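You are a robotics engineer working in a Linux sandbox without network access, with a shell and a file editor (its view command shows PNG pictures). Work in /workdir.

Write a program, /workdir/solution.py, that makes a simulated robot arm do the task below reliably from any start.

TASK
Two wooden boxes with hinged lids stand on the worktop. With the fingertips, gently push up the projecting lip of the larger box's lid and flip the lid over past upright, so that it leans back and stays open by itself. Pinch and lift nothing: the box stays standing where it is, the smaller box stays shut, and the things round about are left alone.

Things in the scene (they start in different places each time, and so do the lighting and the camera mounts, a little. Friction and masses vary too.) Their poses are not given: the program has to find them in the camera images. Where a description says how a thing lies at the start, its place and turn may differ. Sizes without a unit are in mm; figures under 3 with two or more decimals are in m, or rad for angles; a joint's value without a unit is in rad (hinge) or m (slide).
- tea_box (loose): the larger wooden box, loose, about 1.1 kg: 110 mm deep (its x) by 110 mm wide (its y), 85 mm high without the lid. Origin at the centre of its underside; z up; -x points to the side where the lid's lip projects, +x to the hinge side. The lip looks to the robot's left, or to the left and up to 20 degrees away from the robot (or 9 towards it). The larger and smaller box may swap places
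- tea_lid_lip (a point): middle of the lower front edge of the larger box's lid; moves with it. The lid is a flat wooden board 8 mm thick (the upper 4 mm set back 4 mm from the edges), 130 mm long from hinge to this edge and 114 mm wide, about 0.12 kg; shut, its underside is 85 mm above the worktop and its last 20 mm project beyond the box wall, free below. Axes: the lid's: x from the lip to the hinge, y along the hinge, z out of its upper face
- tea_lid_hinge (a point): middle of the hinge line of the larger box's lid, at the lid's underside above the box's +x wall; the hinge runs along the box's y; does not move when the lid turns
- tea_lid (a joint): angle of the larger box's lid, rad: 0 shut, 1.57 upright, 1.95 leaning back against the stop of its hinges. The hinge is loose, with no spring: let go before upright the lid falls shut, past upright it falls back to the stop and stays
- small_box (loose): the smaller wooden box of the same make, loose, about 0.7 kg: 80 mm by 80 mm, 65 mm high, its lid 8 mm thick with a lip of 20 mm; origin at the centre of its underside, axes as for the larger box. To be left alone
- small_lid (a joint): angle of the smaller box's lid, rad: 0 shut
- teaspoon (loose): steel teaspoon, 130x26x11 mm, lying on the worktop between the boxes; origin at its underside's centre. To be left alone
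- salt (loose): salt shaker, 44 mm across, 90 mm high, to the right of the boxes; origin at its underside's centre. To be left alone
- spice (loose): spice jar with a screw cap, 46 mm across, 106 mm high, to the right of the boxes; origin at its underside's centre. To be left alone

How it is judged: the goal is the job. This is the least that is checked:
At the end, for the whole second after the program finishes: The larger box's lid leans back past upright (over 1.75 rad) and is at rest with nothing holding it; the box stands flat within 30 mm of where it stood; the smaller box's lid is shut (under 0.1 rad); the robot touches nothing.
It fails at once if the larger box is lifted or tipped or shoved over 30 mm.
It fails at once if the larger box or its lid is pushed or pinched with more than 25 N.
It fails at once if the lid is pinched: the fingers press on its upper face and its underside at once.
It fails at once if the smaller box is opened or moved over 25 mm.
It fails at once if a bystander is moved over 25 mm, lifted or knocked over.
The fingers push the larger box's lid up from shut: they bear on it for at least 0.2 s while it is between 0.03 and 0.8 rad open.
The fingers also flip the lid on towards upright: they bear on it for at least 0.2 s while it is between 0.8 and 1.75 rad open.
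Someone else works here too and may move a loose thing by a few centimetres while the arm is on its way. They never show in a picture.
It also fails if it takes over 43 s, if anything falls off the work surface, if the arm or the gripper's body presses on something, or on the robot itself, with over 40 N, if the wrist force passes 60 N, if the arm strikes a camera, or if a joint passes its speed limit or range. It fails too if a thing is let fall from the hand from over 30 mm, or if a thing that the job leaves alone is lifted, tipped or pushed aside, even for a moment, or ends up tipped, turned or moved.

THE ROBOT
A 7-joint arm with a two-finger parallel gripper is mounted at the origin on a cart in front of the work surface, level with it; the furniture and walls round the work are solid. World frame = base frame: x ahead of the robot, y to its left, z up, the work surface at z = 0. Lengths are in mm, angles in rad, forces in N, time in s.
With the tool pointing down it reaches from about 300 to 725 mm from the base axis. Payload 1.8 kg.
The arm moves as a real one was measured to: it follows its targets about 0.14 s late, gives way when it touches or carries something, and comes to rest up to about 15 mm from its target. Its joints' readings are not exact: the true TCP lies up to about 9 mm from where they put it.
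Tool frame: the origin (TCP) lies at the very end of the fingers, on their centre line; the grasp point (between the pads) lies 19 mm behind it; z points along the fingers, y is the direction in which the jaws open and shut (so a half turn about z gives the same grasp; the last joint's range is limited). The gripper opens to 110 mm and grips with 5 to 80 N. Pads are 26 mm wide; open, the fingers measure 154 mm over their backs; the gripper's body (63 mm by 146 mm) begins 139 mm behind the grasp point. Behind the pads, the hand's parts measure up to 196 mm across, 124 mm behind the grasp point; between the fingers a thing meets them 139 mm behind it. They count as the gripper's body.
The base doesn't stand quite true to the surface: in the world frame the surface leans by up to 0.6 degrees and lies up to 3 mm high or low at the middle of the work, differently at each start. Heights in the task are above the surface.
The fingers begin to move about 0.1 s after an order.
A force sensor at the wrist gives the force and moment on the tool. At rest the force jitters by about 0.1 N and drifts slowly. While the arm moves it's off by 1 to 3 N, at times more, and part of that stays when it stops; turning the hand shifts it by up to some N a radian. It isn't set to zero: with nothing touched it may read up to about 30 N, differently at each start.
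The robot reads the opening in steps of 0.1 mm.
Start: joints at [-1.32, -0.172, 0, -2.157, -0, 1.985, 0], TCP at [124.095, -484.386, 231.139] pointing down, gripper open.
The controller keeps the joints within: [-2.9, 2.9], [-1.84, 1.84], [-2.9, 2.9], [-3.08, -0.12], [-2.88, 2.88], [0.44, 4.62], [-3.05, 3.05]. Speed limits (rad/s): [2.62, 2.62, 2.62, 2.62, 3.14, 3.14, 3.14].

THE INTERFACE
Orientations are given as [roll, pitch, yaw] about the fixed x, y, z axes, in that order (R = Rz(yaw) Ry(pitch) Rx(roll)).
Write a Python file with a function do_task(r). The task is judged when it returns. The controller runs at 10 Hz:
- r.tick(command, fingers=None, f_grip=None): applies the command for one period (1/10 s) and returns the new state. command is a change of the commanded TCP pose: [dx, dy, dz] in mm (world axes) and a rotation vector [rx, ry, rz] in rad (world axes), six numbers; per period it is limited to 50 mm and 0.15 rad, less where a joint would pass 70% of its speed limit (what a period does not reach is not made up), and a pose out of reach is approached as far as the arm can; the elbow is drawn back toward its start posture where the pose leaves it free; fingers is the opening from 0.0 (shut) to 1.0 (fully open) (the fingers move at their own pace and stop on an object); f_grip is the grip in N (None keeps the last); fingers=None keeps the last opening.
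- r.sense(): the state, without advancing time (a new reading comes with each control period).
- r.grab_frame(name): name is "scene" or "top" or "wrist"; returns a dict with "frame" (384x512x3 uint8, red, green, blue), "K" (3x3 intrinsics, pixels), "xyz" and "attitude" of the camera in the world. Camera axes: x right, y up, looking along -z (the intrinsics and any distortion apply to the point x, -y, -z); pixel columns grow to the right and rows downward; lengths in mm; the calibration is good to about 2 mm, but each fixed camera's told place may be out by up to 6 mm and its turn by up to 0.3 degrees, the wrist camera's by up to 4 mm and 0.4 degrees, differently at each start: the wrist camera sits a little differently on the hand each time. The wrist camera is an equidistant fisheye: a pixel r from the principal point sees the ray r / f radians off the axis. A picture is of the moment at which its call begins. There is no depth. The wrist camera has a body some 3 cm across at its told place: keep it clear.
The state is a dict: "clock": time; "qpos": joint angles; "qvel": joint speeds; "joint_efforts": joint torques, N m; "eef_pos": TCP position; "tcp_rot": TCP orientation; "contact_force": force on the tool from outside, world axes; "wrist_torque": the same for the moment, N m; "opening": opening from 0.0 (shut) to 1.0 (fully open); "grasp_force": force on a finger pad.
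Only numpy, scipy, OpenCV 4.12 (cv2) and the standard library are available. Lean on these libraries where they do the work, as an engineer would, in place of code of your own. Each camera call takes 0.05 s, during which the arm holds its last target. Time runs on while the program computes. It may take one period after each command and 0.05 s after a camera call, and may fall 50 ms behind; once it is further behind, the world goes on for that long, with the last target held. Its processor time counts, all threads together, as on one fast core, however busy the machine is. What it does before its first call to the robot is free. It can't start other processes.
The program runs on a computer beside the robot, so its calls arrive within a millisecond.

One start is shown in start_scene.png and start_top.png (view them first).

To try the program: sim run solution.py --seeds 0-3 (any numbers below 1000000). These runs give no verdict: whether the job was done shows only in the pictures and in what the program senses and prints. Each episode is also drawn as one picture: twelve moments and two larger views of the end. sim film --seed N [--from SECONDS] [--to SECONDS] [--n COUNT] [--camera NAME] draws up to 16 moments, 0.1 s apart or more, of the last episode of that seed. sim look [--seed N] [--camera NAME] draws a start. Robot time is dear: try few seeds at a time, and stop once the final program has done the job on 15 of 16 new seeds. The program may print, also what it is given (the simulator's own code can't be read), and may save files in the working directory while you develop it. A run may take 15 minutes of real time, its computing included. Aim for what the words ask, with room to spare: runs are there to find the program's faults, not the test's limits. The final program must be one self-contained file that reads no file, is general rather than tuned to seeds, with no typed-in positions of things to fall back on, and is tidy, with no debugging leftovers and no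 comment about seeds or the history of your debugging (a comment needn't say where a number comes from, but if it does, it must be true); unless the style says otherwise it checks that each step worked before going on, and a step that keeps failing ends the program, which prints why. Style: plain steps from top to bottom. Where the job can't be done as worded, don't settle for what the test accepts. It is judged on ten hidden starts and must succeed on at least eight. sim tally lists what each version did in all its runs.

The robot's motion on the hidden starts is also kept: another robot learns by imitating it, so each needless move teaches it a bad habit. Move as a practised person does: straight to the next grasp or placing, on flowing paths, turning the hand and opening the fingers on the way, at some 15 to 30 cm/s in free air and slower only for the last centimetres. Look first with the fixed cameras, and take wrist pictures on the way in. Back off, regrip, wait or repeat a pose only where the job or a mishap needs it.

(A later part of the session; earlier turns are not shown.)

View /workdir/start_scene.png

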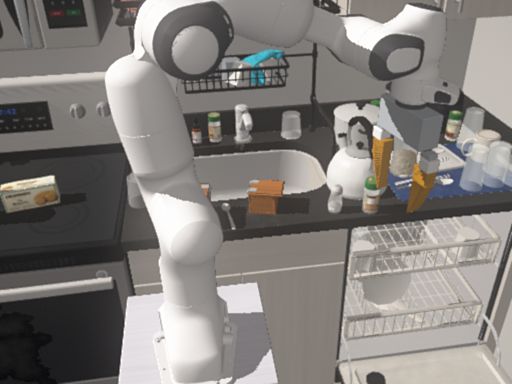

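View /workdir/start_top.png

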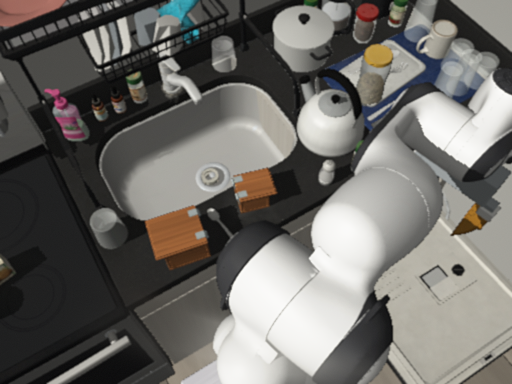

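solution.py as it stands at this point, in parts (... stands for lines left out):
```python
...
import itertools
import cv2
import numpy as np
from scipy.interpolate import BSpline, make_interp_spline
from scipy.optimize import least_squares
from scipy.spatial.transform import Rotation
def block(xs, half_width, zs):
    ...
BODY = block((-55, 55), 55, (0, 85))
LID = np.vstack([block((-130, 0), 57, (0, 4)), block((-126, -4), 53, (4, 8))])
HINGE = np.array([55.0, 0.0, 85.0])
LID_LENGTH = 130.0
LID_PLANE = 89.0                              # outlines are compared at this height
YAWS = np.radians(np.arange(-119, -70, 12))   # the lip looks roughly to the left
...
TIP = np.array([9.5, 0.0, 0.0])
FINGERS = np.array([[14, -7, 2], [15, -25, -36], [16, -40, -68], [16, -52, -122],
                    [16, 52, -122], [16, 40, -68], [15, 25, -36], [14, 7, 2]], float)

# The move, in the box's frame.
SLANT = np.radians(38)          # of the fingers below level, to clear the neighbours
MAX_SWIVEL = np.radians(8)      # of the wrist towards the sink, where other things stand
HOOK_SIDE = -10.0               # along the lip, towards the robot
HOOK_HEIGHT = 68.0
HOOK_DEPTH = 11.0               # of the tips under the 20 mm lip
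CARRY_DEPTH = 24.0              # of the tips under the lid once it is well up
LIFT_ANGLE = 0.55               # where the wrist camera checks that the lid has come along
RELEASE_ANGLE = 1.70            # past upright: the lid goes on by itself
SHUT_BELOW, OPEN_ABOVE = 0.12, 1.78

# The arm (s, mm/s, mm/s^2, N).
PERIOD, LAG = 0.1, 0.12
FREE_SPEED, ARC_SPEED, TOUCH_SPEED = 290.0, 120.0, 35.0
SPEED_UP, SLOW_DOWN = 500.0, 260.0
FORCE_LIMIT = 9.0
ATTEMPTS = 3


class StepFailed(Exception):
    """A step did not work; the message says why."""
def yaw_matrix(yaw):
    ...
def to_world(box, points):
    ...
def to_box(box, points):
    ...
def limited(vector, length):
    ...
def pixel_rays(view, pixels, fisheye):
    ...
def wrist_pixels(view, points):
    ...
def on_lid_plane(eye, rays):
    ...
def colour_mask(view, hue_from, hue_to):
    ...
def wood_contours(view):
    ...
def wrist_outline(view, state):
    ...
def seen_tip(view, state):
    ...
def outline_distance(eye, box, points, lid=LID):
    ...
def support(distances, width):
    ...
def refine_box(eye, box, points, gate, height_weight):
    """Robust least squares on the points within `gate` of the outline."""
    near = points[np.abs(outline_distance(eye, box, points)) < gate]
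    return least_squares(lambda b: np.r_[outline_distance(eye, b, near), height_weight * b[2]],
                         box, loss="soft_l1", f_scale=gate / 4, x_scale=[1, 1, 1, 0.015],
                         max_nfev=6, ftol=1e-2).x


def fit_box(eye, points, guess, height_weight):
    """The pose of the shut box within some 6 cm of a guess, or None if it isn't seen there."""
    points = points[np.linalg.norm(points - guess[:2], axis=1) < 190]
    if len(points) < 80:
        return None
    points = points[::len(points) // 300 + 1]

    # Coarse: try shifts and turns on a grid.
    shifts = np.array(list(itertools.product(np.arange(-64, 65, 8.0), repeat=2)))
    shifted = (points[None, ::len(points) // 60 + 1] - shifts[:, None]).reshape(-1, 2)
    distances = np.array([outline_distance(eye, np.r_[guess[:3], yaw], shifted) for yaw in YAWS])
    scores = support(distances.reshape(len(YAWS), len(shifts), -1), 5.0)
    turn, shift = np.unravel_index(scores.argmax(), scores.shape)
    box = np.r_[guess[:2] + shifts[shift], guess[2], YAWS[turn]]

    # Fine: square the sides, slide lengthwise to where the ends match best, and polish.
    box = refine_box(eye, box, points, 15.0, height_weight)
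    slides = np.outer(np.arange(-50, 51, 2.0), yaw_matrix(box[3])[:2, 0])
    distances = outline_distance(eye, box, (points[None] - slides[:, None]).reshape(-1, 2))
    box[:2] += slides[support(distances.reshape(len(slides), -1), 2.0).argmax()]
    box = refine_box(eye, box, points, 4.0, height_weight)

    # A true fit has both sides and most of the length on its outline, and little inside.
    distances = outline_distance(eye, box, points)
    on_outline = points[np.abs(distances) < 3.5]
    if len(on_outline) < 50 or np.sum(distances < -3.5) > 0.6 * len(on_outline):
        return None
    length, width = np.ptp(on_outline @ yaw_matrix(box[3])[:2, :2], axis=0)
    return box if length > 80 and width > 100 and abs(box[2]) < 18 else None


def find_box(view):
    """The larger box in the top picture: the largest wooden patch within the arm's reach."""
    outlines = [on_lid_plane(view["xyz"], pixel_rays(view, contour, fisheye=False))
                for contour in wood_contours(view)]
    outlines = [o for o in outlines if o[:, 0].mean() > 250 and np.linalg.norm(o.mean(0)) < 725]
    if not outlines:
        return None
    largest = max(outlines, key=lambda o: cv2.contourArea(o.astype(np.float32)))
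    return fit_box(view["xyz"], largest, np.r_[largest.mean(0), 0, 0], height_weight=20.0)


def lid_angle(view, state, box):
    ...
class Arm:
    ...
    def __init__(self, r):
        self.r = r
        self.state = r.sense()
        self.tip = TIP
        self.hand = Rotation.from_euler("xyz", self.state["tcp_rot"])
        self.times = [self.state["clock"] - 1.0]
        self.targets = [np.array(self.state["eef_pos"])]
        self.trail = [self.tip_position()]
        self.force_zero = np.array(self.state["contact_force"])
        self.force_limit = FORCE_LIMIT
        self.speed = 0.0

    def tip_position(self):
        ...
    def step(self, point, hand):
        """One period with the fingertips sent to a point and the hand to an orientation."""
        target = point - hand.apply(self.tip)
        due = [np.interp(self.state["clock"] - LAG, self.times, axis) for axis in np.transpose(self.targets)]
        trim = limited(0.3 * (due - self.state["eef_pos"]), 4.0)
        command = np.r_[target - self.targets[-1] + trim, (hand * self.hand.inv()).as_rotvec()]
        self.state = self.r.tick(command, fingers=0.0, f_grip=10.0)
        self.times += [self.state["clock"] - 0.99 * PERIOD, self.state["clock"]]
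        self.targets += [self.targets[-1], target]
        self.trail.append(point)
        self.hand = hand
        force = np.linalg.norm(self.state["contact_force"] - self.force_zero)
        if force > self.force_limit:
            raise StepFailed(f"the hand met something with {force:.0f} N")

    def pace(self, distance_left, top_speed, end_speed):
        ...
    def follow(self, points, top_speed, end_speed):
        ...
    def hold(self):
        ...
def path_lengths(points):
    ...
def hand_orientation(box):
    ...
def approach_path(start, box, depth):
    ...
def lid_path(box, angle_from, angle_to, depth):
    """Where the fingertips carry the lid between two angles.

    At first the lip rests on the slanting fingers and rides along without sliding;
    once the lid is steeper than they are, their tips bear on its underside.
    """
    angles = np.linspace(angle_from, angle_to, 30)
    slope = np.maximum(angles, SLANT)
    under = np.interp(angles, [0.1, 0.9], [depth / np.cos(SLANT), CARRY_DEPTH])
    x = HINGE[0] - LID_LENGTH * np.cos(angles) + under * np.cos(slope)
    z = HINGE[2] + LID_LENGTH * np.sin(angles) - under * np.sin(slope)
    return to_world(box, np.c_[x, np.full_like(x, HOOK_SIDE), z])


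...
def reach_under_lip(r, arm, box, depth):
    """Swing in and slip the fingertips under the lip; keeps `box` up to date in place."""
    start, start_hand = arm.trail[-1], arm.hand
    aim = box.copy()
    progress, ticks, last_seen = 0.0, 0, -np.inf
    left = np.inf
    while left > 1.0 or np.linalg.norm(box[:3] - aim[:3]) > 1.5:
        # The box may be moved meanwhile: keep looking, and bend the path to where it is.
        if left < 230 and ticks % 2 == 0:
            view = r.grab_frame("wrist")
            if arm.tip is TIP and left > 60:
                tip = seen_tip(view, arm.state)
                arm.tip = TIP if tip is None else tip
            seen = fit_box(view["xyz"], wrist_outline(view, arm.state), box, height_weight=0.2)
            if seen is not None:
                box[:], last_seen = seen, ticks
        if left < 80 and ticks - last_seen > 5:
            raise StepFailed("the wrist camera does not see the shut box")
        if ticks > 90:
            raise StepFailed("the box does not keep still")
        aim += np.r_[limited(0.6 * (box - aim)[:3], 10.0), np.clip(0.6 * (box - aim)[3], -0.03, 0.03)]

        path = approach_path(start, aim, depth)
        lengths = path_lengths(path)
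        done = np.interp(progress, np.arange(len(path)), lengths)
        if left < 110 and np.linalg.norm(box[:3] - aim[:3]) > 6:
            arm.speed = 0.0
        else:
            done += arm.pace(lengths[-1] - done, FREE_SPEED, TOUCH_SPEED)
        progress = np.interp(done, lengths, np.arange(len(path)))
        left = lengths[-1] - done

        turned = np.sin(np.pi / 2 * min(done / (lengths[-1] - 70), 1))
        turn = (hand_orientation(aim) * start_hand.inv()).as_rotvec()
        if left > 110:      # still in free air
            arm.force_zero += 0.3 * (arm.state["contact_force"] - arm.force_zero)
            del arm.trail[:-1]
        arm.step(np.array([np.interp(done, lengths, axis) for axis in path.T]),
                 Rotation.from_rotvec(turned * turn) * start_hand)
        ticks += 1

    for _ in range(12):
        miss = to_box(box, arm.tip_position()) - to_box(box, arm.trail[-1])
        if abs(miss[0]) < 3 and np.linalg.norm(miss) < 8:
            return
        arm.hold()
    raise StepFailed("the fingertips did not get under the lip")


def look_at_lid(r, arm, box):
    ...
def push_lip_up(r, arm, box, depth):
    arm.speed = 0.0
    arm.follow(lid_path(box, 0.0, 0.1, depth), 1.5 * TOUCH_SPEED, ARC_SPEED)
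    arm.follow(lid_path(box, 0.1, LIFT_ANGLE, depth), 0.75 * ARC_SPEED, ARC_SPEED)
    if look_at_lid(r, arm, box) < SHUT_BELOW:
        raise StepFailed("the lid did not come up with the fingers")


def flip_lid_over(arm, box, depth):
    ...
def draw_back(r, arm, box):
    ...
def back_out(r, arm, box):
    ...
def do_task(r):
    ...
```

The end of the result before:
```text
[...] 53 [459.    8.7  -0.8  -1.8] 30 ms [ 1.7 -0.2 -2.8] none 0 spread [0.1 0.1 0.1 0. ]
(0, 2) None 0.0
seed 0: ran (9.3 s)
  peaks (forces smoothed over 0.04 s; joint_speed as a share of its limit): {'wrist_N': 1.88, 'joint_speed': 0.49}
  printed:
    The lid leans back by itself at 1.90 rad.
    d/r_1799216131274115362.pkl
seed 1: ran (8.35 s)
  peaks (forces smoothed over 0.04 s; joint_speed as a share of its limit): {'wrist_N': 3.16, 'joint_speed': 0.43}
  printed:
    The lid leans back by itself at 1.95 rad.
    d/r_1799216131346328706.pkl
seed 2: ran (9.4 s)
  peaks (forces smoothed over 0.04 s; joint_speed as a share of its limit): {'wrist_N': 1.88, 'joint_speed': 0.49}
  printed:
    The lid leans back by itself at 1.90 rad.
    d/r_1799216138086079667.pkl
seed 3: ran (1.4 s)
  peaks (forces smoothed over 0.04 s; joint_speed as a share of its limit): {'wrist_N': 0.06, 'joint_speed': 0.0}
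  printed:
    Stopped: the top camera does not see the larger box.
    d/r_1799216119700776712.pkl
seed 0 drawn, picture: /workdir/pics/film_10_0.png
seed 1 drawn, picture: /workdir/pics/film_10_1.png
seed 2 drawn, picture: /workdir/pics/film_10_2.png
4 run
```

```bash
cd /workdir; cat > an.py <<'E'
import pickle,glob,sys
from solution import *
np.set_printoptions(precision=1,suppress=True,linewidth=200)
def show(f,full=True):
    D=pickle.load(open(f,'rb'))
    if not D['log']: return
    fits=[(i,b) for i,b in D['fits'] if b is not None]; B=fits[-1][1]; fd=dict(D['fits'])
    print(f,D['tip'],B,np.degrees(B[3]))
    F0=D['log'][0][2]['contact_force']
    for i,(c,_,s) in enumerate(D['log']):
        p=s['eef_pos']+Rotation.from_euler('xyz',s['tcp_rot']).apply(D['tip'])
        print(i,'%.2f'%s['clock'],'ref',to_box(B,D['ref'][i]),'tip',to_box(B,p),'cmd %.0f'%np.linalg.norm(c[:3]),'F',(s['contact_force']-F0)@yaw_matrix(B[3]),fd.get(i,''),s['qpos'] if i%15==0 else '')
    print(D['fits'][0])
if __name__=='__main__':
    for f in sys.argv[1:]: show(f)
E
python3 an.py d/r_1799216131274115362.pkl d/r_1799216131346328706.pkl
cat > tt.py <<'E'
import pickle,glob
import solution
from solution import *
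np.set_printoptions(precision=2,suppress=True,linewidth=200)
V=[pickle.load(open(f,'rb'))['frames'][0][1] for f in sorted(glob.glob('d/r_*'))]
V+=[dict(V[0],frame=cv2.imread(f'pics/look_{i}.png')[:,:,::-1].copy()) for i in range(4,16)]
rb=solution.refine_box
def spy(eye,box,points,g,h):
    b=rb(eye,box,points,g,h); d=outline_distance(eye,b,points)
    if g<5: print('   ',b,len(d),(abs(d)<3.5).sum(),(d<-3.5).sum(),(d>3.5).sum(),np.median(d))
    return b
solution.refine_box=spy
for v in V: print(find_box(v))
E
python3 tt.py
```

View /workdir/pics/film_10_2.png

```text
d/r_1799216131274115362.pkl [10.1  2.   0. ] [459.5   9.6  -0.7  -1.8] -105.24312297102055
0 0.15 ref [ 568.9 -186.1  231.8] tip [ 574.3 -190.4  231.9] cmd 5 F [0. 0. 0.]  [-1.3 -0.2  0.  -2.2  0.   2.  -0. ]
1 0.25 ref [ 561.  -180.   231.5] tip [ 573.3 -189.   231.1] cmd 10 F [ 0.4 -0.4  0. ]  
2 0.35 ref [ 548.9 -171.1  231. ] tip [ 570.8 -183.4  229. ] cmd 16 F [-0.4 -1.1  0.8]  
3 0.45 ref [ 532.7 -159.4  230.3] tip [ 563.4 -173.   226.7] cmd 22 F [ 1.4 -0.1  0.7]  
4 0.55 ref [ 512.2 -145.1  229.5] tip [ 548.9 -158.1  225.5] cmd 28 F [ 1.2 -0.7 -2.3]  
5 0.65 ref [ 488.1 -129.1  228.5] tip [ 526.7 -140.   226.1] cmd 31 F [-0.  -1.1 -0.4]  
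6 0.75 ref [ 463.5 -113.7  227.5] tip [ 498.  -121.3  227.8] cmd 30 F [ 3.3 -1.7  1.1]  
7 0.85 ref [438.6 -98.9 226.4] tip [ 465.7 -105.   229.5] cmd 28 F [1.8 1.6 0.3]  
8 0.95 ref [413.3 -84.8 225.4] tip [434.  -92.8 230.1] cmd 26 F [ 1.2  0.4 -1.2]  
9 1.05 ref [387.6 -71.4 224.3] tip [405.2 -84.  228.9] cmd 25 F [-0.8  0.3  0.5]  
10 1.15 ref [361.5 -58.8 223.1] tip [379.5 -76.5 226.3] cmd 25 F [-0.7  0.9 -0.4]  
11 1.25 ref [335.  -47.  221.9] tip [356.3 -69.  223.2] cmd 26 F [-0.1 -0.5 -0.5]  
12 1.35 ref [308.2 -36.1 220.7] tip [334.2 -60.4 220.5] cmd 27 F [-0.9 -1.  -2.8]  
13 1.45 ref [281.  -26.1 219.3] tip [311.9 -50.7 218.1] cmd 28 F [ 1.8  0.8 -0.3]  
14 1.55 ref [253.5 -17.1 217.9] tip [289.1 -40.7 215. ] cmd 29 F [-0.6 -0.1 -0.6]  
15 1.65 ref [225.7  -9.  216.4] tip [265.8 -30.2 214.1] cmd 30 F [-0.5  0.6  0.5]  [-1.  -0.7  0.8 -2.7 -0.1  2.3  1.3]
16 1.75 ref [197.6  -2.1 214.7] tip [240.5 -21.6 215.9] cmd 31 F [-0.2  0.2 -1.4]  
17 1.85 ref [169.2   3.7 212.9] tip [211.6 -13.9 218.5] cmd 32 F [ 0.7  1.7 -1.4]  
18 1.95 ref [140.7   8.4 210.9] tip [180.8  -6.9 219.7] cmd 32 F [-0.2  2.6 -1.2]  
19 2.05 ref [112.   11.8 208.7] tip [150.3  -0.3 218.1] cmd 31 F [-0.8  2.4 -0.1]  
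20 2.15 ref [ 83.2  14.  206.1] tip [120.5   5.7 213.3] cmd 30 F [-0.6 -0.6 -1.5]  
21 2.25 ref [ 54.3  15.  203.2] tip [ 90.9  10.9 206.5] cmd 30 F [0.1 1.5 0.1]  
22 2.35 ref [ 25.5  14.6 199.8] tip [ 62.5  16.  201.7] cmd 29 F [ 0.1  1.  -2.1]  
23 2.45 ref [ -3.1  13.1 195.7] tip [ 32.9  18.5 197.7] cmd 29 F [-0.7  0.6 -2. ]  
24 2.55 ref [-31.6  10.3 190.6] tip [  2.4  16.8 194.8] cmd 29 F [ 0.6  0.9 -1.1]  
25 2.65 ref [-59.5   6.6 184. ] tip [-27.4  12.6 193. ] cmd 29 F [ 0.5  1.7 -0.2] None 
26 2.80 ref [-86.6   2.5 174.4] tip [-65.1   6.  188.3] cmd 29 F [-0.1  1.7 -1.7]  
27 2.90 ref [-109.5   -1.1  160. ] tip [-86.1   1.5 180.6] cmd 26 F [1.2 1.4 0.5] [459.6   8.2  -3.9  -1.8] 
28 3.05 ref [-122.5   -6.   137.2] tip [-112.2   -2.2  162.8] cmd 27 F [0.8 0.7 1.5]  
29 3.15 ref [-121.6   -7.8  114.6] tip [-122.5   -4.4  144.6] cmd 24 F [-1.3  1.  -0.5] [459.8   8.6  -2.   -1.8] 
30 3.30 ref [-114.7   -8.4   97.6] tip [-122.7   -7.4  116.3] cmd 19 F [ 0.6  0.7 -1.8]  [-1.6 -1.   2.  -1.7  0.1  1.7  2. ]
31 3.40 ref [-105.8   -8.7   84.4] tip [-118.8   -5.6  100.9] cmd 17 F [ 0.6  0.1 -0.6] [459.8   8.9  -1.5  -1.8] 
32 3.55 ref [-95.9  -9.1  75.8] tip [-108.1   -1.9   83.8] cmd 14 F [ 0.9  1.4 -2.4]  
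33 3.65 ref [-86.6  -9.2  71.1] tip [-99.9  -0.2  76. ] cmd 11 F [ 0.4  0.2 -1.9] [459.6   9.2  -1.1  -1.8] 
34 3.80 ref [-79.5  -9.5  69.2] tip [-87.1   0.2  68.3] cmd 8 F [ 0.9  1.5 -0.8]  
35 3.90 ref [-75.4  -9.6  68.5] tip [-80.5  -1.1  66. ] cmd 5 F [ 1.1  1.4 -2.1] [459.4   9.4  -1.   -1.8] 
36 4.05 ref [-72.1  -9.8  68.1] tip [-74.2  -5.   65.9] cmd 4 F [ 0.7  1.  -1.1]  
37 4.15 ref [-68.7  -9.9  67.8] tip [-72.1  -7.6  66.8] cmd 3 F [ 0.7  0.8 -1.2] [459.5   9.6  -0.7  -1.8] 
38 4.30 ref [-65.3 -10.   67.9] tip [-69.2 -10.4  68.3] cmd 3 F [ 0.4  0.8 -0.8]  
39 4.40 ref [-64. -10.  68.] tip [-66.9 -11.2  68.8] cmd 1 F [ 0.4 -0.  -1. ]  
40 4.50 ref [-64. -10.  73.] tip [-64.6 -11.4  69.5] cmd 5 F [ 0.4  0.7 -1.6]  
41 4.60 ref [-64.  -10.   78.2] tip [-62.9 -10.6  71.9] cmd 5 F [ 0.2  0.8 -1.5]  
42 4.70 ref [-63.8 -10.   83.4] tip [-62.6  -8.7  75.7] cmd 5 F [ 1.2  0.5 -1.4]  
43 4.80 ref [-63.4 -10.   88.7] tip [-63.3  -6.5  80. ] cmd 6 F [ 0.6  0.4 -2.2]  
44 4.90 ref [-61.5 -10.   97.5] tip [-63.8  -5.5  85.2] cmd 10 F [ 0.5  1.2 -1.7]  
45 5.00 ref [-58.9 -10.  106.1] tip [-63.4  -5.5  92.4] cmd 10 F [ 0.6  1.6 -1.9]  [-1.5 -1.1  1.9 -1.9  0.2  1.8  2. ]
46 5.10 ref [-55.7 -10.  114.5] tip [-62.4  -6.  101. ] cmd 10 F [ 0.2  0.  -2.8]  
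47 5.20 ref [-51.9 -10.  122.6] tip [-60.7  -7.3 110. ] cmd 10 F [ 1.   1.4 -2.5]  
48 5.30 ref [-47.5 -10.  130.5] tip [-57.5  -8.5 119.6] cmd 10 F [ 0.1  1.7 -1.9]  
49 5.40 ref [-42.5 -10.  138. ] tip [-52.7  -9.6 129.3] cmd 10 F [-0.9 -0.1 -2.5]  
50 5.55 ref [-35.  -10.  147.4] tip [-44.3 -11.7 140.8] cmd 13 F [-0.6  0.6 -0.2]  
51 5.65 ref [-26.8 -10.  156. ] tip [-37.1 -12.9 148.4] cmd 12 F [-0.2  0.  -0.8]  
52 5.75 ref [-17.5 -10.  163.6] tip [-28.1 -13.9 157.1] cmd 12 F [ 0.6  1.1 -0.8]  
53 5.85 ref [ -7.6 -10.  170.5] tip [-18.6 -14.1 165.6] cmd 11 F [ 0.2  0.9 -1.3]  
54 5.95 ref [  2.4 -10.  177. ] tip [ -8.6 -13.6 173. ] cmd 11 F [-0.4  1.8 -0.2]  
55 6.05 ref [ 13.2 -10.  182.4] tip [  1.9 -12.9 179.2] cmd 11 F [ 0.   0.6 -0.6]  
56 6.15 ref [ 24.4 -10.  186.5] tip [ 12.8 -12.  184.3] cmd 11 F [ 0.   0.1 -0.3]  
57 6.25 ref [ 36.1 -10.  189.3] tip [ 23.9 -11.2 188.2] cmd 11 F [ 0.8 -0.2 -0.6]  
58 6.35 ref [ 46.2 -10.  190.6] tip [ 35.3 -10.7 190.9] cmd 10 F [ 0.8  0.3 -0. ]  
59 6.45 ref [ 53.4 -10.  191. ] tip [ 45.9 -10.6 192.2] cmd 7 F [ 0.4  0.6 -1.1]  
60 6.55 ref [ 57.1 -10.  191. ] tip [ 54.5 -11.1 192.1] cmd 3 F [ 2.1  0.  -1.1]  [-1.3 -0.9  1.6 -2.2  0.   1.9  1.9]
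61 6.65 ref [ 60.6 -10.  190.8] tip [ 60.  -11.9 191.1] cmd 3 F [ 0.9  1.3 -1.2]  
62 6.75 ref [ 64.1 -10.  190.6] tip [ 63.2 -12.3 190.2] cmd 2 F [ 0.7  0.7 -0.8]  
63 6.85 ref [ 67.6 -10.  190.2] tip [ 65.3 -12.2 189.9] cmd 3 F [ 0.3  1.2 -0.6]  
64 6.95 ref [ 63.7 -10.5 193.3] tip [ 67.  -11.9 190.1] cmd 6 F [ 1.   0.2 -0.9]  
65 7.05 ref [ 55.8 -11.5 199.5] tip [ 66.6 -11.6 191. ] cmd 10 F [ 1.4  0.7 -0.8]  
66 7.15 ref [ 48.4 -12.4 205.3] tip [ 63.2 -11.4 192.9] cmd 10 F [ 0.6  1.  -0.6]  
67 7.25 ref [ 43.4 -13.1 209.3] tip [ 56.6 -12.5 197. ] cmd 9 F [ 0.6  0.2 -2.1]  
68 7.35 ref [ 40.7 -13.4 211.4] tip [ 48.3 -13.4 202.5] cmd 6 F [ 0.2  1.4 -0.2]  
69 7.45 ref [ 37.9 -13.8 213.6] tip [ 41.  -13.8 207.8] cmd 6 F [-0.7 -0.  -0.8]  
70 7.55 ref [ 35.2 -14.1 215.7] tip [ 35.8 -13.8 212.2] cmd 4 F [-0.2  1.1 -1. ]  
71 7.65 ref [ 32.5 -14.5 217.9] tip [ 32.6 -13.7 215.8] cmd 3 F [ 0.7  0.3 -1.1]  
72 7.80 ref [ 32.5 -14.5 217.9] tip [ 30.2 -13.5 218.9] cmd 1 F [-0.2  0.8 -0.8]  
73 7.90 ref [ 32.5 -14.5 217.9] tip [ 30.3 -13.4 219.5] cmd 1 F [ 0.3  0.6 -0.9]  
(-1, array([462.5,   7. ,  -0. ,  -1.9]))
d/r_1799216131346328706.pkl [10.  -1.5  0.3] [ 461.4 -336.9   -3.    -1.5] -88.72724251389333
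0 0.15 ref [ 146.6 -334.   233.9] tip [ 149.1 -336.6  233.9] cmd 5 F [0. 0. 0.]  [-1.3 -0.2  0.  -2.2  0.   2.  -0. ]
1 0.25 ref [ 141.5 -325.5  233.3] tip [ 149.7 -334.6  232.9] cmd 10 F [ 0.3  0.2 -0.7]  
2 0.35 ref [ 133.7 -312.7  232.4] tip [ 150.9 -327.9  230.4] cmd 16 F [ 1.3 -1.3  0.5]  
3 0.45 ref [ 123.1 -295.8  231.2] tip [ 148.7 -314.5  227.8] cmd 22 F [ 1.7 -1.8 -0.3]  
4 0.55 ref [ 109.3 -274.9  229.6] tip [ 140.7 -294.2  226.5] cmd 28 F [-0.4 -0.   1. ]  
5 0.65 ref [  92.8 -251.2  227.7] tip [ 125.8 -267.8  226.9] cmd 31 F [ 1.6 -0.2 -2.1]  
6 0.75 ref [  75.6 -227.9  225.8] tip [ 104.5 -239.1  228.1] cmd 29 F [ 0.1  1.2 -2.9]  
7 0.85 ref [  57.7 -205.2  223.7] tip [  78.6 -212.3  228.3] cmd 28 F [ 0.7 -0.2 -0.6]  
8 0.95 ref [  39.2 -183.   221.5] tip [  51.9 -190.3  226.6] cmd 26 F [-0.7  1.5  0.4]  
9 1.05 ref [  19.9 -161.5  218.9] tip [  27.7 -173.2  222.9] cmd 25 F [-0.7 -1.   2. ]  
10 1.15 ref [  -0.  -140.6  216.1] tip [   6.8 -159.   218.2] cmd 25 F [ 0.1 -1.6 -1.9]  
11 1.25 ref [ -20.7 -120.6  212.7] tip [ -11.5 -145.4  213.6] cmd 25 F [-0.9  0.   0. ]  
12 1.35 ref [ -42.  -101.3  208.7] tip [ -28.4 -130.9  209.6] cmd 27 F [-0.2 -0.3  0.6]  
13 1.45 ref [-63.9 -83.  203.5] tip [ -46.2 -115.1  204.8] cmd 28 F [-1.4  2.  -0.7] [ 463.1 -334.6   -0.9   -1.5] 
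14 1.60 ref [-83.  -58.1 196.2] tip [-72.5 -91.4 197. ] cmd 32 F [-3.  -1.4 -1.8]  
15 1.70 ref [-103.   -37.7  185.8] tip [-85.5 -76.  194.7] cmd 30 F [ 0.4 -1.9 -0.5] [ 462.8 -335.2   -1.    -1.5] [-1.2 -0.8  1.1 -2.8 -0.1  2.6  1.4]
16 1.85 ref [-120.1  -22.2  169.3] tip [-103.   -50.6  190.8] cmd 29 F [-1.4  0.9  3.7]  
17 1.95 ref [-128.   -13.4  147. ] tip [-112.5  -35.1  183.5] cmd 28 F [-1.9  2.   1. ] [ 462.4 -336.3   -2.8   -1.5] 
18 2.10 ref [-125.5   -9.9  123.6] tip [-122.4  -19.2  160.5] cmd 27 F [-1.9  0.7  0.6]  
19 2.20 ref [-118.7   -9.3  104.3] tip [-123.3  -13.2  140.3] cmd 23 F [-2.9  1.9 -1. ] [ 462.  -337.5   -3.9   -1.6] 
20 2.35 ref [-109.2   -9.    88.7] tip [-117.6  -10.1  108.1] cmd 21 F [-1.5  0.5  0.4]  
21 2.45 ref [-99.   -8.9  78.1] tip [-111.4   -9.7   90.8] cmd 15 F [0.3 0.2 0. ] [ 461.8 -336.5   -3.6   -1.5] 
22 2.60 ref [-89.7  -9.4  72.4] tip [-100.4  -10.2   72.4] cmd 11 F [-1.2 -0.1 -0.4]  
23 2.70 ref [-81.9  -9.6  69.6] tip [-93.1  -9.9  66.8] cmd 8 F [0.1 0.4 0.3] [ 461.6 -336.5   -3.2   -1.5] 
24 2.85 ref [-76.9  -9.8  68.7] tip [-83.  -10.   64.3] cmd 6 F [-0.2  0.7 -0.1]  
25 2.95 ref [-73.5  -9.9  68.3] tip [-78.7  -9.8  64.6] cmd 4 F [-0.3 -0.4  0. ] [ 461.5 -336.7   -3.2   -1.5] 
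26 3.10 ref [-69.9  -9.9  68. ] tip [-74.8  -9.4  65. ] cmd 4 F [-0.6  0.1  0. ]  
27 3.20 ref [-66.3  -9.9  67.8] tip [-72.8  -9.1  65.2] cmd 4 F [-1.   0.9 -0.4] [ 461.4 -336.9   -3.    -1.5] 
28 3.35 ref [-64.1 -10.   67.9] tip [-68.9  -9.   65.6] cmd 3 F [-0.1 -0.3 -0.2]  
29 3.45 ref [-64.1 -10.   67.9] tip [-66.2  -9.2  66.3] cmd 1 F [-0.8  0.2  0.3]  
30 3.55 ref [-64.  -10.   72.9] tip [-63.8  -9.4  67.6] cmd 5 F [-0.9 -0.  -1. ]  [-1.9 -0.8  1.8 -2.6 -0.3  2.8  1.9]
31 3.65 ref [-64.  -10.   78.2] tip [-61.1  -8.7  70.9] cmd 5 F [-0.9  0.2 -1.4]  
32 3.75 ref [-63.8 -10.   83.4] tip [-58.1  -7.4  75.1] cmd 6 F [-3.1  0.8 -1.6]  
33 3.85 ref [-63.4 -10.   88.7] tip [-57.7  -5.6  78.9] cmd 6 F [-3.2 -0.2 -2.8]  
34 3.95 ref [-61.5 -10.   97.4] tip [-57.7  -3.9  85.4] cmd 10 F [-2.3 -1.5 -4.5]  
35 4.05 ref [-58.9 -10.  106.1] tip [-56.1  -2.7  97. ] cmd 10 F [-2.3  0.2 -0.7]  
36 4.15 ref [-55.7 -10.  114.5] tip [-53.3  -1.7 111. ] cmd 8 F [-0.3  0.8  0. ]  
37 4.25 ref [-51.9 -10.  122.6] tip [-51.1  -1.4 123.2] cmd 7 F [ 0.2  0.7 -0.6]  
38 4.35 ref [-47.5 -10.  130.4] tip [-49.2  -2.7 132. ] cmd 6 F [-0.7  1.2  0.5]  
39 4.45 ref [-42.5 -10.  138. ] tip [-47.   -5.2 137.8] cmd 6 F [-1.   0.4  0.3]  
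40 4.60 ref [-35.  -10.  147.3] tip [-42.9  -9.6 143. ] cmd 10 F [-1.   1.2 -0.1]  
41 4.70 ref [-26.8 -10.  156. ] tip [-38.2 -12.1 147.5] cmd 11 F [-0.5  1.1 -1.5]  
42 4.80 ref [-17.5 -10.  163.6] tip [-31.2 -13.9 154.4] cmd 12 F [-1.4  0.7  0.1]  
43 4.90 ref [ -7.7 -10.  170.5] tip [-23.4 -16.1 162. ] cmd 13 F [-1.1  0.4 -0.4]  
44 5.00 ref [  2.4 -10.  177. ] tip [-15.5 -18.4 168.8] cmd 13 F [-0.6 -0.2  0.8]  
45 5.10 ref [ 13.1 -10.  182.4] tip [ -6.8 -19.9 174.1] cmd 14 F [-2.1  0.1 -0.2]  [-1.7 -0.7  1.5 -2.6 -0.4  2.7  1.8]
46 5.20 ref [ 24.4 -10.  186.5] tip [  3.9 -19.8 178.8] cmd 14 F [-1.6 -0.5  0.3]  
47 5.30 ref [ 36.1 -10.  189.3] tip [ 16.7 -18.5 183.4] cmd 14 F [-0.6 -0.3  0.2]  
48 5.40 ref [ 46.2 -10.  190.6] tip [ 31.1 -16.9 188.2] cmd 12 F [-0.  -0.4 -0.8]  
49 5.50 ref [ 53.3 -10.  191. ] tip [ 44.7 -15.2 191.3] cmd 8 F [0.4 0.1 0.5]  
50 5.60 ref [ 57.1 -10.  191. ] tip [ 55.3 -13.4 192.3] cmd 4 F [-0.6  0.3 -0.3]  
51 5.70 ref [ 60.6 -10.  190.8] tip [ 61.6 -11.6 192.1] cmd 3 F [ 0.2  0.  -0.3]  
52 5.80 ref [ 64.1 -10.  190.6] tip [ 64.3  -9.9 191.2] cmd 2 F [-0.3  0.5  0. ]  
53 5.90 ref [ 67.6 -10.  190.2] tip [ 65.2  -8.4 190.2] cmd 2 F [-0.9  0.  -0. ]  
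54 6.00 ref [ 63.6 -10.  193.3] tip [ 65.4  -7.6 189.7] cmd 6 F [-0.4 -0.7  0.3]  
55 6.10 ref [ 55.7 -10.  199.5] tip [ 65.2  -6.5 190.5] cmd 10 F [-0.5  0.  -0.3]  
56 6.20 ref [ 48.3 -10.  205.3] tip [ 63.3  -4.7 194.9] cmd 10 F [-0.7 -0.2 -0.5]  
57 6.30 ref [ 43.2 -10.  209.3] tip [ 58.5  -3.1 203.4] cmd 9 F [ 0.1  0.7 -0.9]  
58 6.40 ref [ 40.5 -10.  211.4] tip [ 51.4  -1.1 212.6] cmd 6 F [-1.7  0.7  1. ]  
59 6.50 ref [ 37.7 -10.  213.6] tip [ 43.8  -0.2 218.8] cmd 6 F [-0.2  1.   0.1]  
60 6.60 ref [ 34.9 -10.  215.7] tip [ 37.5  -1.7 221.1] cmd 5 F [-1.1  0.5 -0.1]  [-1.8 -0.7  1.4 -2.5 -0.5  2.7  1.7]
61 6.70 ref [ 32.2 -10.  217.9] tip [ 33.   -5.  220.7] cmd 4 F [ 0.6 -0.6  0.6]  
62 6.85 ref [ 32.2 -10.  217.9] tip [ 29.3 -10.3 218.7] cmd 2 F [-1.3  0.2 -0.4]  
63 6.95 ref [ 32.2 -10.  217.9] tip [ 29.  -13.  217.2] cmd 1 F [-1.  -0.4  0. ]  
(-1, array([ 445.9, -329. ,   -0. ,   -1.5]))
    [ 463.05 -341.83   -0.01   -1.58] 186 113 73 0 -2.467669431155173
None
    [462.52   6.99  -0.01  -1.85] 233 182 51 0 -1.7085282003231441
[462.52   6.99  -0.01  -1.85]
    [ 445.89 -328.97   -0.01   -1.54] 187 140 47 0 -1.2268853494384189
[ 445.89 -328.97   -0.01   -1.54]
    [456.9   30.87  -0.01  -1.88] 236 170 64 2 -1.5419150532332608
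[456.9   30.87  -0.01  -1.88]
    [434.    60.79  -0.01  -1.87] 238 186 52 0 -1.2690952105656663
[434.    60.79  -0.01  -1.87]
    [ 438.51 -246.16   -0.01   -1.39] 171 92 79 0 -2.459287912431421
None
    [486.74  45.73  -0.01  -1.52] 207 165 42 0 -1.1294316370190813
[486.74  45.73  -0.01  -1.52]
    [ 471.54 -172.97   -0.01   -1.42] 183 139 40 4 -1.4759444672284872
[ 471.54 -172.97   -0.01   -1.42]
    [435.46 102.04  -0.01  -1.51] 217 174 43 0 -0.7339429623579861
[435.46 102.04  -0.01  -1.51]
    [ 445.93 -308.21    0.     -1.74] 201 108 93 0 -2.999440837884663
None
    [430.47  28.8   -0.01  -1.8 ] 221 131 90 0 -2.2724263820764605
None
    [441.67  44.15  -0.    -1.97] 242 181 61 0 -0.8835299996821675
[441.67  44.15  -0.    -1.97]
    [ 449.15 -310.27   -0.01   -1.5 ] 184 90 94 0 -3.580361640028059
None
    [ 468.61 -267.89   -0.01   -1.44] 181 138 43 0 -1.7026811778376327
[ 468.61 -267.89   -0.01   -1.44]
    [ 441.12 -300.78   -0.01   -1.66] 198 142 56 0 -2.053333901304839
[ 441.12 -300.78   -0.01   -1.66]
    [459.46  31.24  -0.02  -2.  ] 239 179 60 0 -1.746939842811571
[459.46  31.24  -0.02  -2.  ]
```

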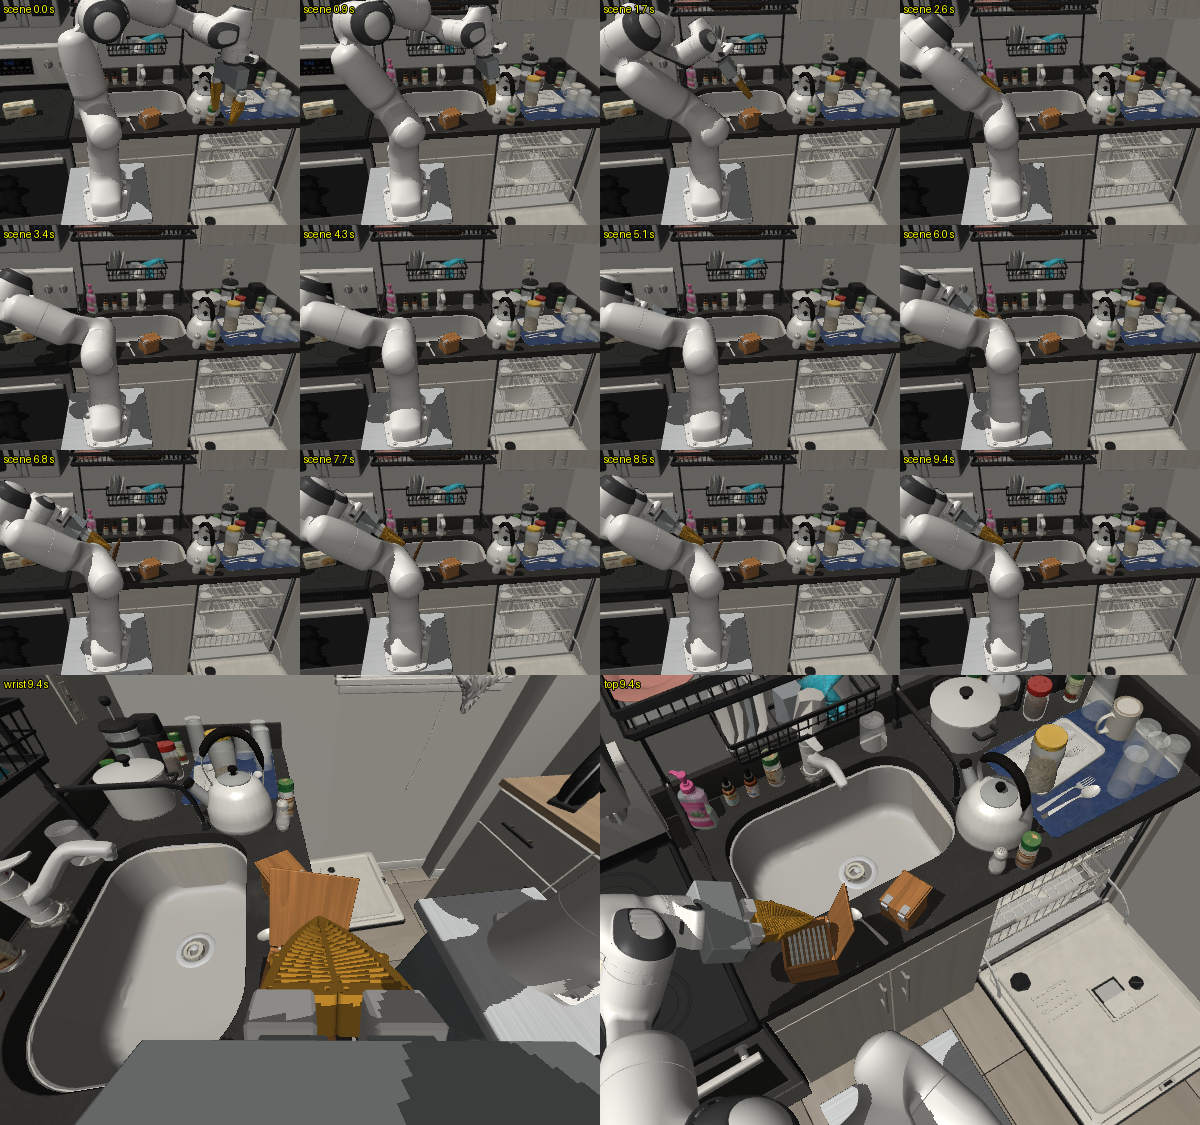

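```bash
cd /workdir; cat > idn.py <<'E'
import pickle,glob,numpy as np,cv2
np.set_printoptions(precision=2,suppress=True,linewidth=200)
runs=[]
P0=np.array([124.07,-484.25,231.26])
for f in sorted(glob.glob('d/t_*')+glob.glob('d/r_*')):
    L=pickle.load(open(f,'rb'))['log']
    if not L: continue
    T=np.array([l[2]['clock'] for l in L]);M=np.array([l[2]['eef_pos'] for l in L])
    C=np.array([l[0] for l in L]) if 't_' in f else P0+np.cumsum([l[0][:3] for l in L],0)
    tt=np.c_[T-.099,T].ravel();cc=np.stack([np.vstack([P0,C[:-1]]),C],1).reshape(-1,3)
    runs.append((T,M,C,tt,cc))
lags=np.arange(0,.8,.05)
A=[];y=[]
for T,M,C,tt,cc in runs:
    X=np.stack([np.array([np.interp(T-l,tt,a) for a in cc.T]).T for l in lags],-1)
    A.append(np.diff(X,axis=0).reshape(-1,len(lags)));y.append(np.diff(M,axis=0).ravel())
A=np.vstack(A);y=np.concatenate(y)
w=np.linalg.solve(A.T@A+20*np.eye(len(lags)),A.T@y);print(w,w.cumsum(),(y-A@w).std())
im=np.full((1000,1800,3),255,np.uint8)
for k,(T,M,C,tt,cc) in enumerate(runs):
    d=M-np.array([np.interp(T-.12,tt,a) for a in cc.T]).T
    cv2.line(im,(0,100+200*k),(1800,100+200*k),(0,0,0))
    for j,c in enumerate([(0,0,255),(0,160,0),(255,0,0)]):
        cv2.polylines(im,[np.c_[T*150,100+200*k-d[:,j]*5].astype(np.int32)],False,c,2)
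cv2.imwrite('m.png',im)
E
python3 idn.py
```

View /workdir/m.png

```text
[-0.08  0.11  0.3   0.31  0.18 -0.01  0.31  0.14 -0.13  0.14 -0.25  0.07  0.05 -0.25  0.2  -0.11] [-0.08  0.03  0.33  0.64  0.81  0.8   1.11  1.26  1.13  1.27  1.02  1.09  1.14  0.89  1.1   0.98] 1.3771797086875763
```

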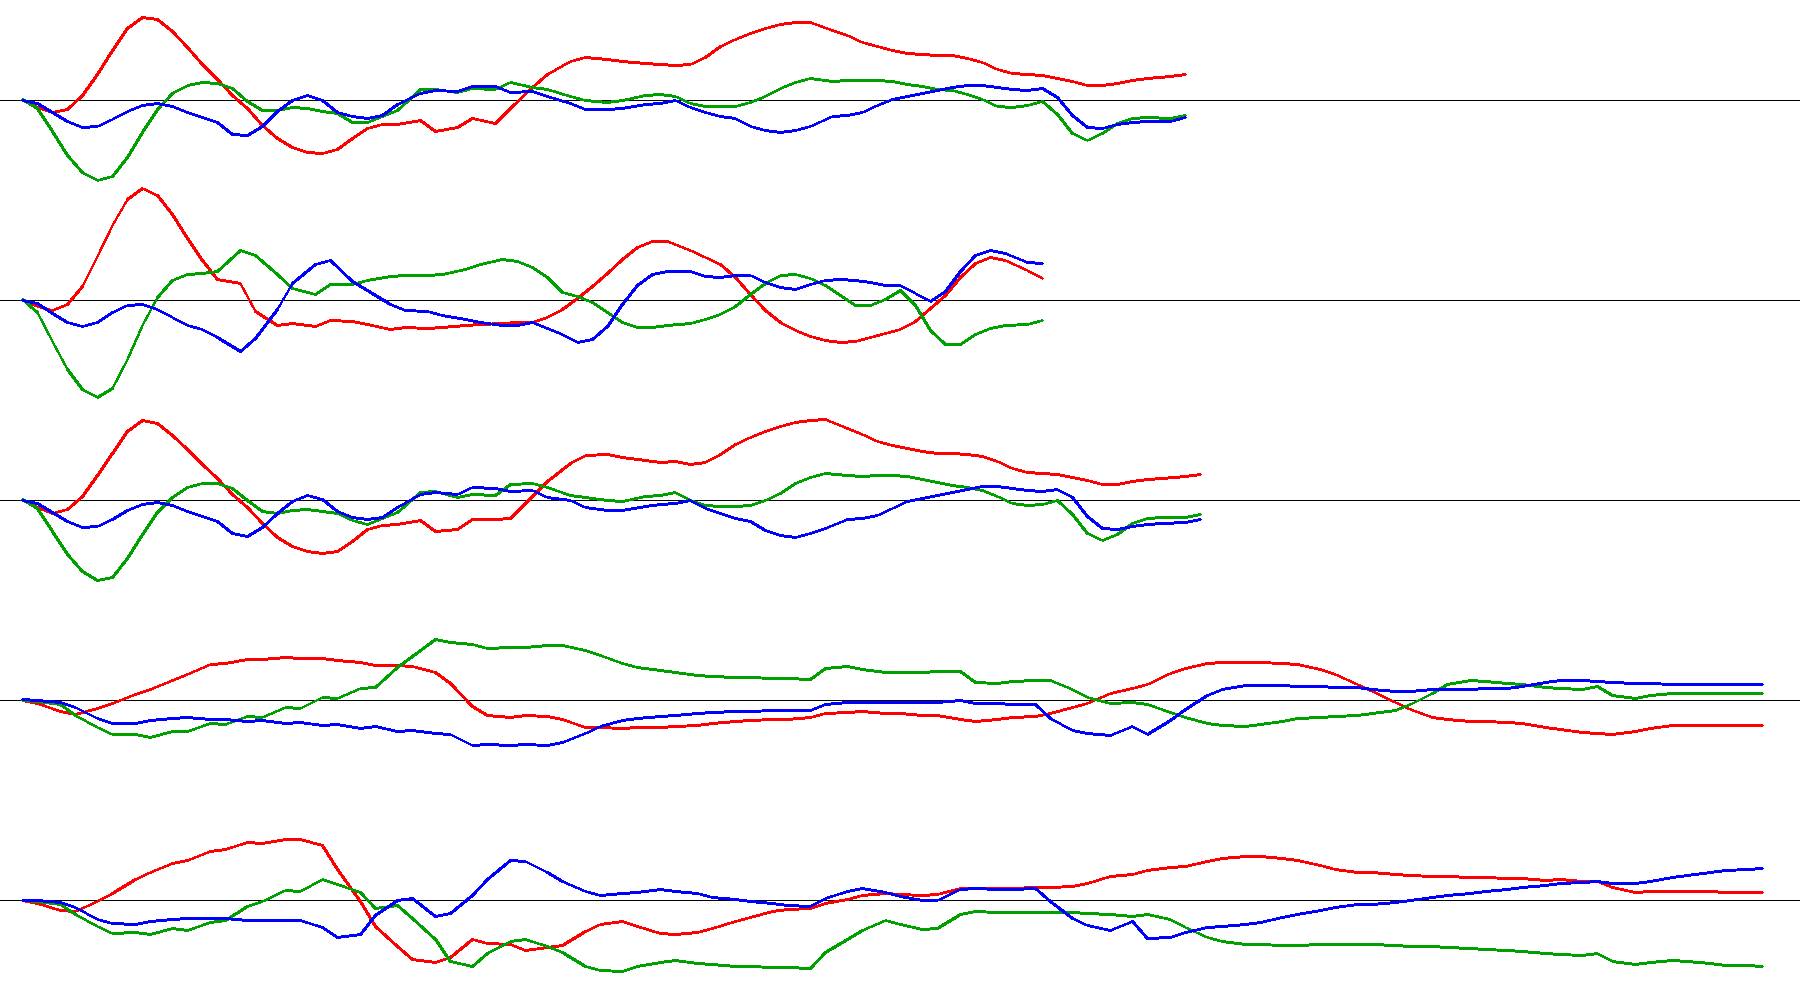

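```bash
cd /workdir; cat >> idn.py <<'E'
from scipy import signal
from scipy.optimize import minimize
dt=.01
def plant(u,wn,z,dl):
    b,a=signal.bilinear([wn*wn],[1,2*z*wn,wn*wn],1/dt); y=signal.lfilter(b,a,u-u[0],axis=0)+u[0]
    t=np.arange(len(u))*dt
    return np.array([np.interp(t-dl,t,c) for c in y.T]).T
def dist(p):
    o=[]
    for T,M,C,tt,cc in runs:
        t=np.arange(0,T[-1]+.02,dt);u=np.array([np.interp(t,tt,a) for a in cc.T]).T
        o.append(M-plant(u,*p)[np.round(T/dt).astype(int)])
    return o
r=minimize(lambda p:sum((np.diff(d,axis=0)**2).sum() for d in dist(p)),[8,.5,.02],method='Nelder-Mead');print(r.x,r.fun)
wn,z,dl=r.x
u=np.clip(np.arange(300)*dt/.1,0,1)[:,None];st=plant(u,*r.x)[10::10,0];h=np.diff(np.r_[0,st]);print(st[:10])
for ki,kp,kd in [(0,0,0),(.15,0,0),(.2,0,0),(.3,0,0),(.2,.3,0),(.3,.3,0),(.3,.5,0),(.3,.3,.4),(.3,.5,.6),(.4,.5,.7),(.4,.3,.5),(.25,.2,.3)]:
    res=[]
    for d in dist(r.x):
        U=[];e=[np.zeros(3)]*3;E=[]
        for k in range(len(d)):
            U.append(-(ki*e[-1]+kp*(e[-1]-e[-2])+kd*(e[-1]-2*e[-2]+e[-3])))
            n=min(len(U),len(st)); yy=d[k]+sum(U[-1-j]*(st[j] if j<len(st) else 1) for j in range(len(U))); e.append(yy)
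        e=np.array(e[28:]);res+=[np.sqrt((e**2).mean()),abs(e).max()]
    print(ki,kp,kd,np.array(res))
E
python3 idn.py
```

```text
[-0.08  0.11  0.3   0.31  0.18 -0.01  0.31  0.14 -0.13  0.14 -0.25  0.07  0.05 -0.25  0.2  -0.11] [-0.08  0.03  0.33  0.64  0.81  0.8   1.11  1.26  1.13  1.27  1.02  1.09  1.14  0.89  1.1   0.98] 1.3771797086875763
[8.79 0.48 0.02] 2329.4464561422465
[0.06 0.43 0.87 1.12 1.17 1.11 1.03 0.98 0.97 0.98]
0 0 0 [ 5.28 15.32  5.43 11.31  5.48 15.89  4.5  10.42  6.8  15.02]
0.15 0 0 [ 3.37 11.62  5.45 11.53  3.47 12.07  3.24  9.75  3.08 10.32]
0.2 0 0 [ 3.1  11.35  5.22 11.52  3.19 11.64  2.89  9.52  2.68  9.72]
0.3 0 0 [ 2.88 10.92  4.57 10.19  2.96 11.34  2.45  8.76  2.44  8.87]
0.2 0.3 0 [ 2.73  9.68  4.12  9.26  2.8  10.28  2.41  8.63  2.56  9.81]
0.3 0.3 0 [2.61 9.17 3.83 9.55 2.68 9.64 2.11 8.22 2.53 9.16]
0.3 0.5 0 [ 2.69  7.85  3.77 10.15  2.72  8.64  2.02  7.95  2.67 10.03]
0.3 0.3 0.4 [ 2.33  8.67  3.79  9.57  2.37  9.22  2.    7.84  2.18 10.26]
0.3 0.5 0.6 [ 2.18  8.32  3.54  8.74  2.21  8.64  1.86  7.28  2.25 11.45]
0.4 0.5 0.7 [ 2.06  7.95  3.45  9.32  2.08  8.12  1.68  6.85  2.29 11.78]
0.4 0.3 0.5 [ 2.19  8.19  3.53  9.89  2.22  8.46  1.76  7.24  2.13 10.31]
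0.25 0.2 0.3 [ 2.54  9.23  4.17  9.45  2.6  10.02  2.28  8.41  2.3   9.94]
```

```bash
cd /workdir; python3 - <<'E'
s=open('solution.py').read()
def R(a,b):
    global s
    assert a in s,a
    s=s.replace(a,b)
R('''def fit_box(eye, points, guess, height_weight):
    """The pose of the shut box within some 6 cm of a guess, or None if it isn't seen there."""''','''def fit_box(eye, points, guess, tolerance, height_weight):
    """The pose of the shut box within some 6 cm of a guess, or None if it isn't seen there.

    `tolerance` is how far the points may stray from the true outline; `height_weight`
    is how firmly the box is held to z = 0.
    """''')
R("refine_box(eye, box, points, 4.0, height_weight)","refine_box(eye, box, points, tolerance, height_weight)")
R("np.abs(distances) < 3.5]","np.abs(distances) < tolerance]")
R("distances < -3.5)","distances < -tolerance)")
R("np.r_[largest.mean(0), 0, 0], height_weight=20.0)","np.r_[largest.mean(0), 0, 0], tolerance=9.0, height_weight=20.0)")
R('''            seen = fit_box(view["xyz"], wrist_outline(view, arm.state), box, height_weight=0.2)''','''            outline = wrist_outline(view, arm.state)
            seen = fit_box(view["xyz"], outline, box, tolerance=4.0, height_weight=0.2)''')
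R('''        trim = limited(0.3 * (due - self.state["eef_pos"]), 4.0)
''','''        error = due - self.state["eef_pos"]
        trim = limited(0.3 * error + 0.3 * (error - self.error), 4.0)
        self.error = error
''')
R('''        self.speed = 0.0

    def tip_position''','''        self.error = np.zeros(3)
        self.speed = 0.0

    def tip_position''')
R("SPEED_UP, SLOW_DOWN = 500.0, 260.0","SPEED_UP, SLOW_DOWN = 350.0, 240.0")
R("HOOK_DEPTH = 11.0 ","HOOK_DEPTH = 9.5  ")
R("0.0, 0.1, depth), 1.5 * TOUCH_SPEED, ARC_SPEED)","0.0, 0.1, depth), TOUCH_SPEED, TOUCH_SPEED)")
R("0.1, LIFT_ANGLE, depth), 0.75","0.1, LIFT_ANGLE, depth)[3:], 0.75")
R("np.interp(angles, [0.1, 0.9]","np.interp(angles, [0.1, 0.8]")
open('solution.py','w').write(s)
E
sed -i 's/if g<5/if g<10/' tt.py; python3 tt.py | grep -v '^  '; mkdir -p old; mv d/r_* old/; cat solution.py wrap.txt > dev.py; sim run dev.py --seeds 3-8
```

```text
[ 462.3  -341.23   -0.03   -1.56]
[462.4    7.19  -0.03  -1.86]
[ 446.05 -328.37   -0.02   -1.55]
[456.48  31.22  -0.02  -1.88]
[433.68  61.17  -0.02  -1.87]
[ 440.87 -245.09   -0.03   -1.37]
[486.42  45.99  -0.02  -1.52]
[ 471.18 -173.21   -0.02   -1.43]
[435.36 102.26  -0.01  -1.51]
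[ 447.13 -308.07   -0.04   -1.76]
[432.3   28.5   -0.04  -1.8 ]
[441.66  44.64  -0.01  -1.97]
[ 450.9  -309.49   -0.04   -1.51]
[ 468.62 -267.35   -0.02   -1.45]
[ 440.8  -301.15   -0.03   -1.69]
[459.51  31.6   -0.03  -2.  ]
seed 3: ran (9.05 s)
  peaks (forces smoothed over 0.04 s; joint_speed as a share of its limit): {'wrist_N': 1.78, 'joint_speed': 0.45}
  printed:
    The lid leans back by itself at 1.95 rad.
    d/r_1799216306158585136.pkl
seed 4: ran (10.15 s)
  peaks (forces smoothed over 0.04 s; joint_speed as a share of its limit): {'wrist_N': 1.86, 'joint_speed': 0.5}
  printed:
    The lid leans back by itself at 1.90 rad.
    d/r_1799216312290702275.pkl
seed 5: ran (9.2 s)
  peaks (forces smoothed over 0.04 s; joint_speed as a share of its limit): {'wrist_N': 1.93, 'joint_speed': 0.43}
  printed:
    The lid leans back by itself at 1.95 rad.
    d/r_1799216305841902355.pkl
seed 6: ran (10.2 s)
  peaks (forces smoothed over 0.04 s; joint_speed as a share of its limit): {'wrist_N': 1.78, 'joint_speed': 0.35}
  printed:
    The lid leans back by itself at 1.95 rad.
    d/r_1799216311200460791.pkl
seed 7: ran (9.3 s)
  peaks (forces smoothed over 0.04 s; joint_speed as a share of its limit): {'wrist_N': 1.68, 'joint_speed': 0.38}
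  printed:
    The lid leans back by itself at 1.95 rad.
    d/r_1799216339150617681.pkl
seed 8: ran (10.35 s)
  peaks (forces smoothed over 0.04 s; joint_speed as a share of its limit): {'wrist_N': 1.56, 'joint_speed': 0.38}
  printed:
    The lid leans back by itself at 1.90 rad.
    d/r_1799216353342480661.pkl
seed 3 drawn, picture: /workdir/pics/film_16_3.png
seed 4 drawn, picture: /workdir/pics/film_16_4.png
seed 5 drawn, picture: /workdir/pics/film_16_5.png
seed 6 drawn, picture: /workdir/pics/film_16_6.png
seed 7 drawn, picture: /workdir/pics/film_16_7.png
seed 8 drawn, picture: /workdir/pics/film_16_8.png
6 run
```

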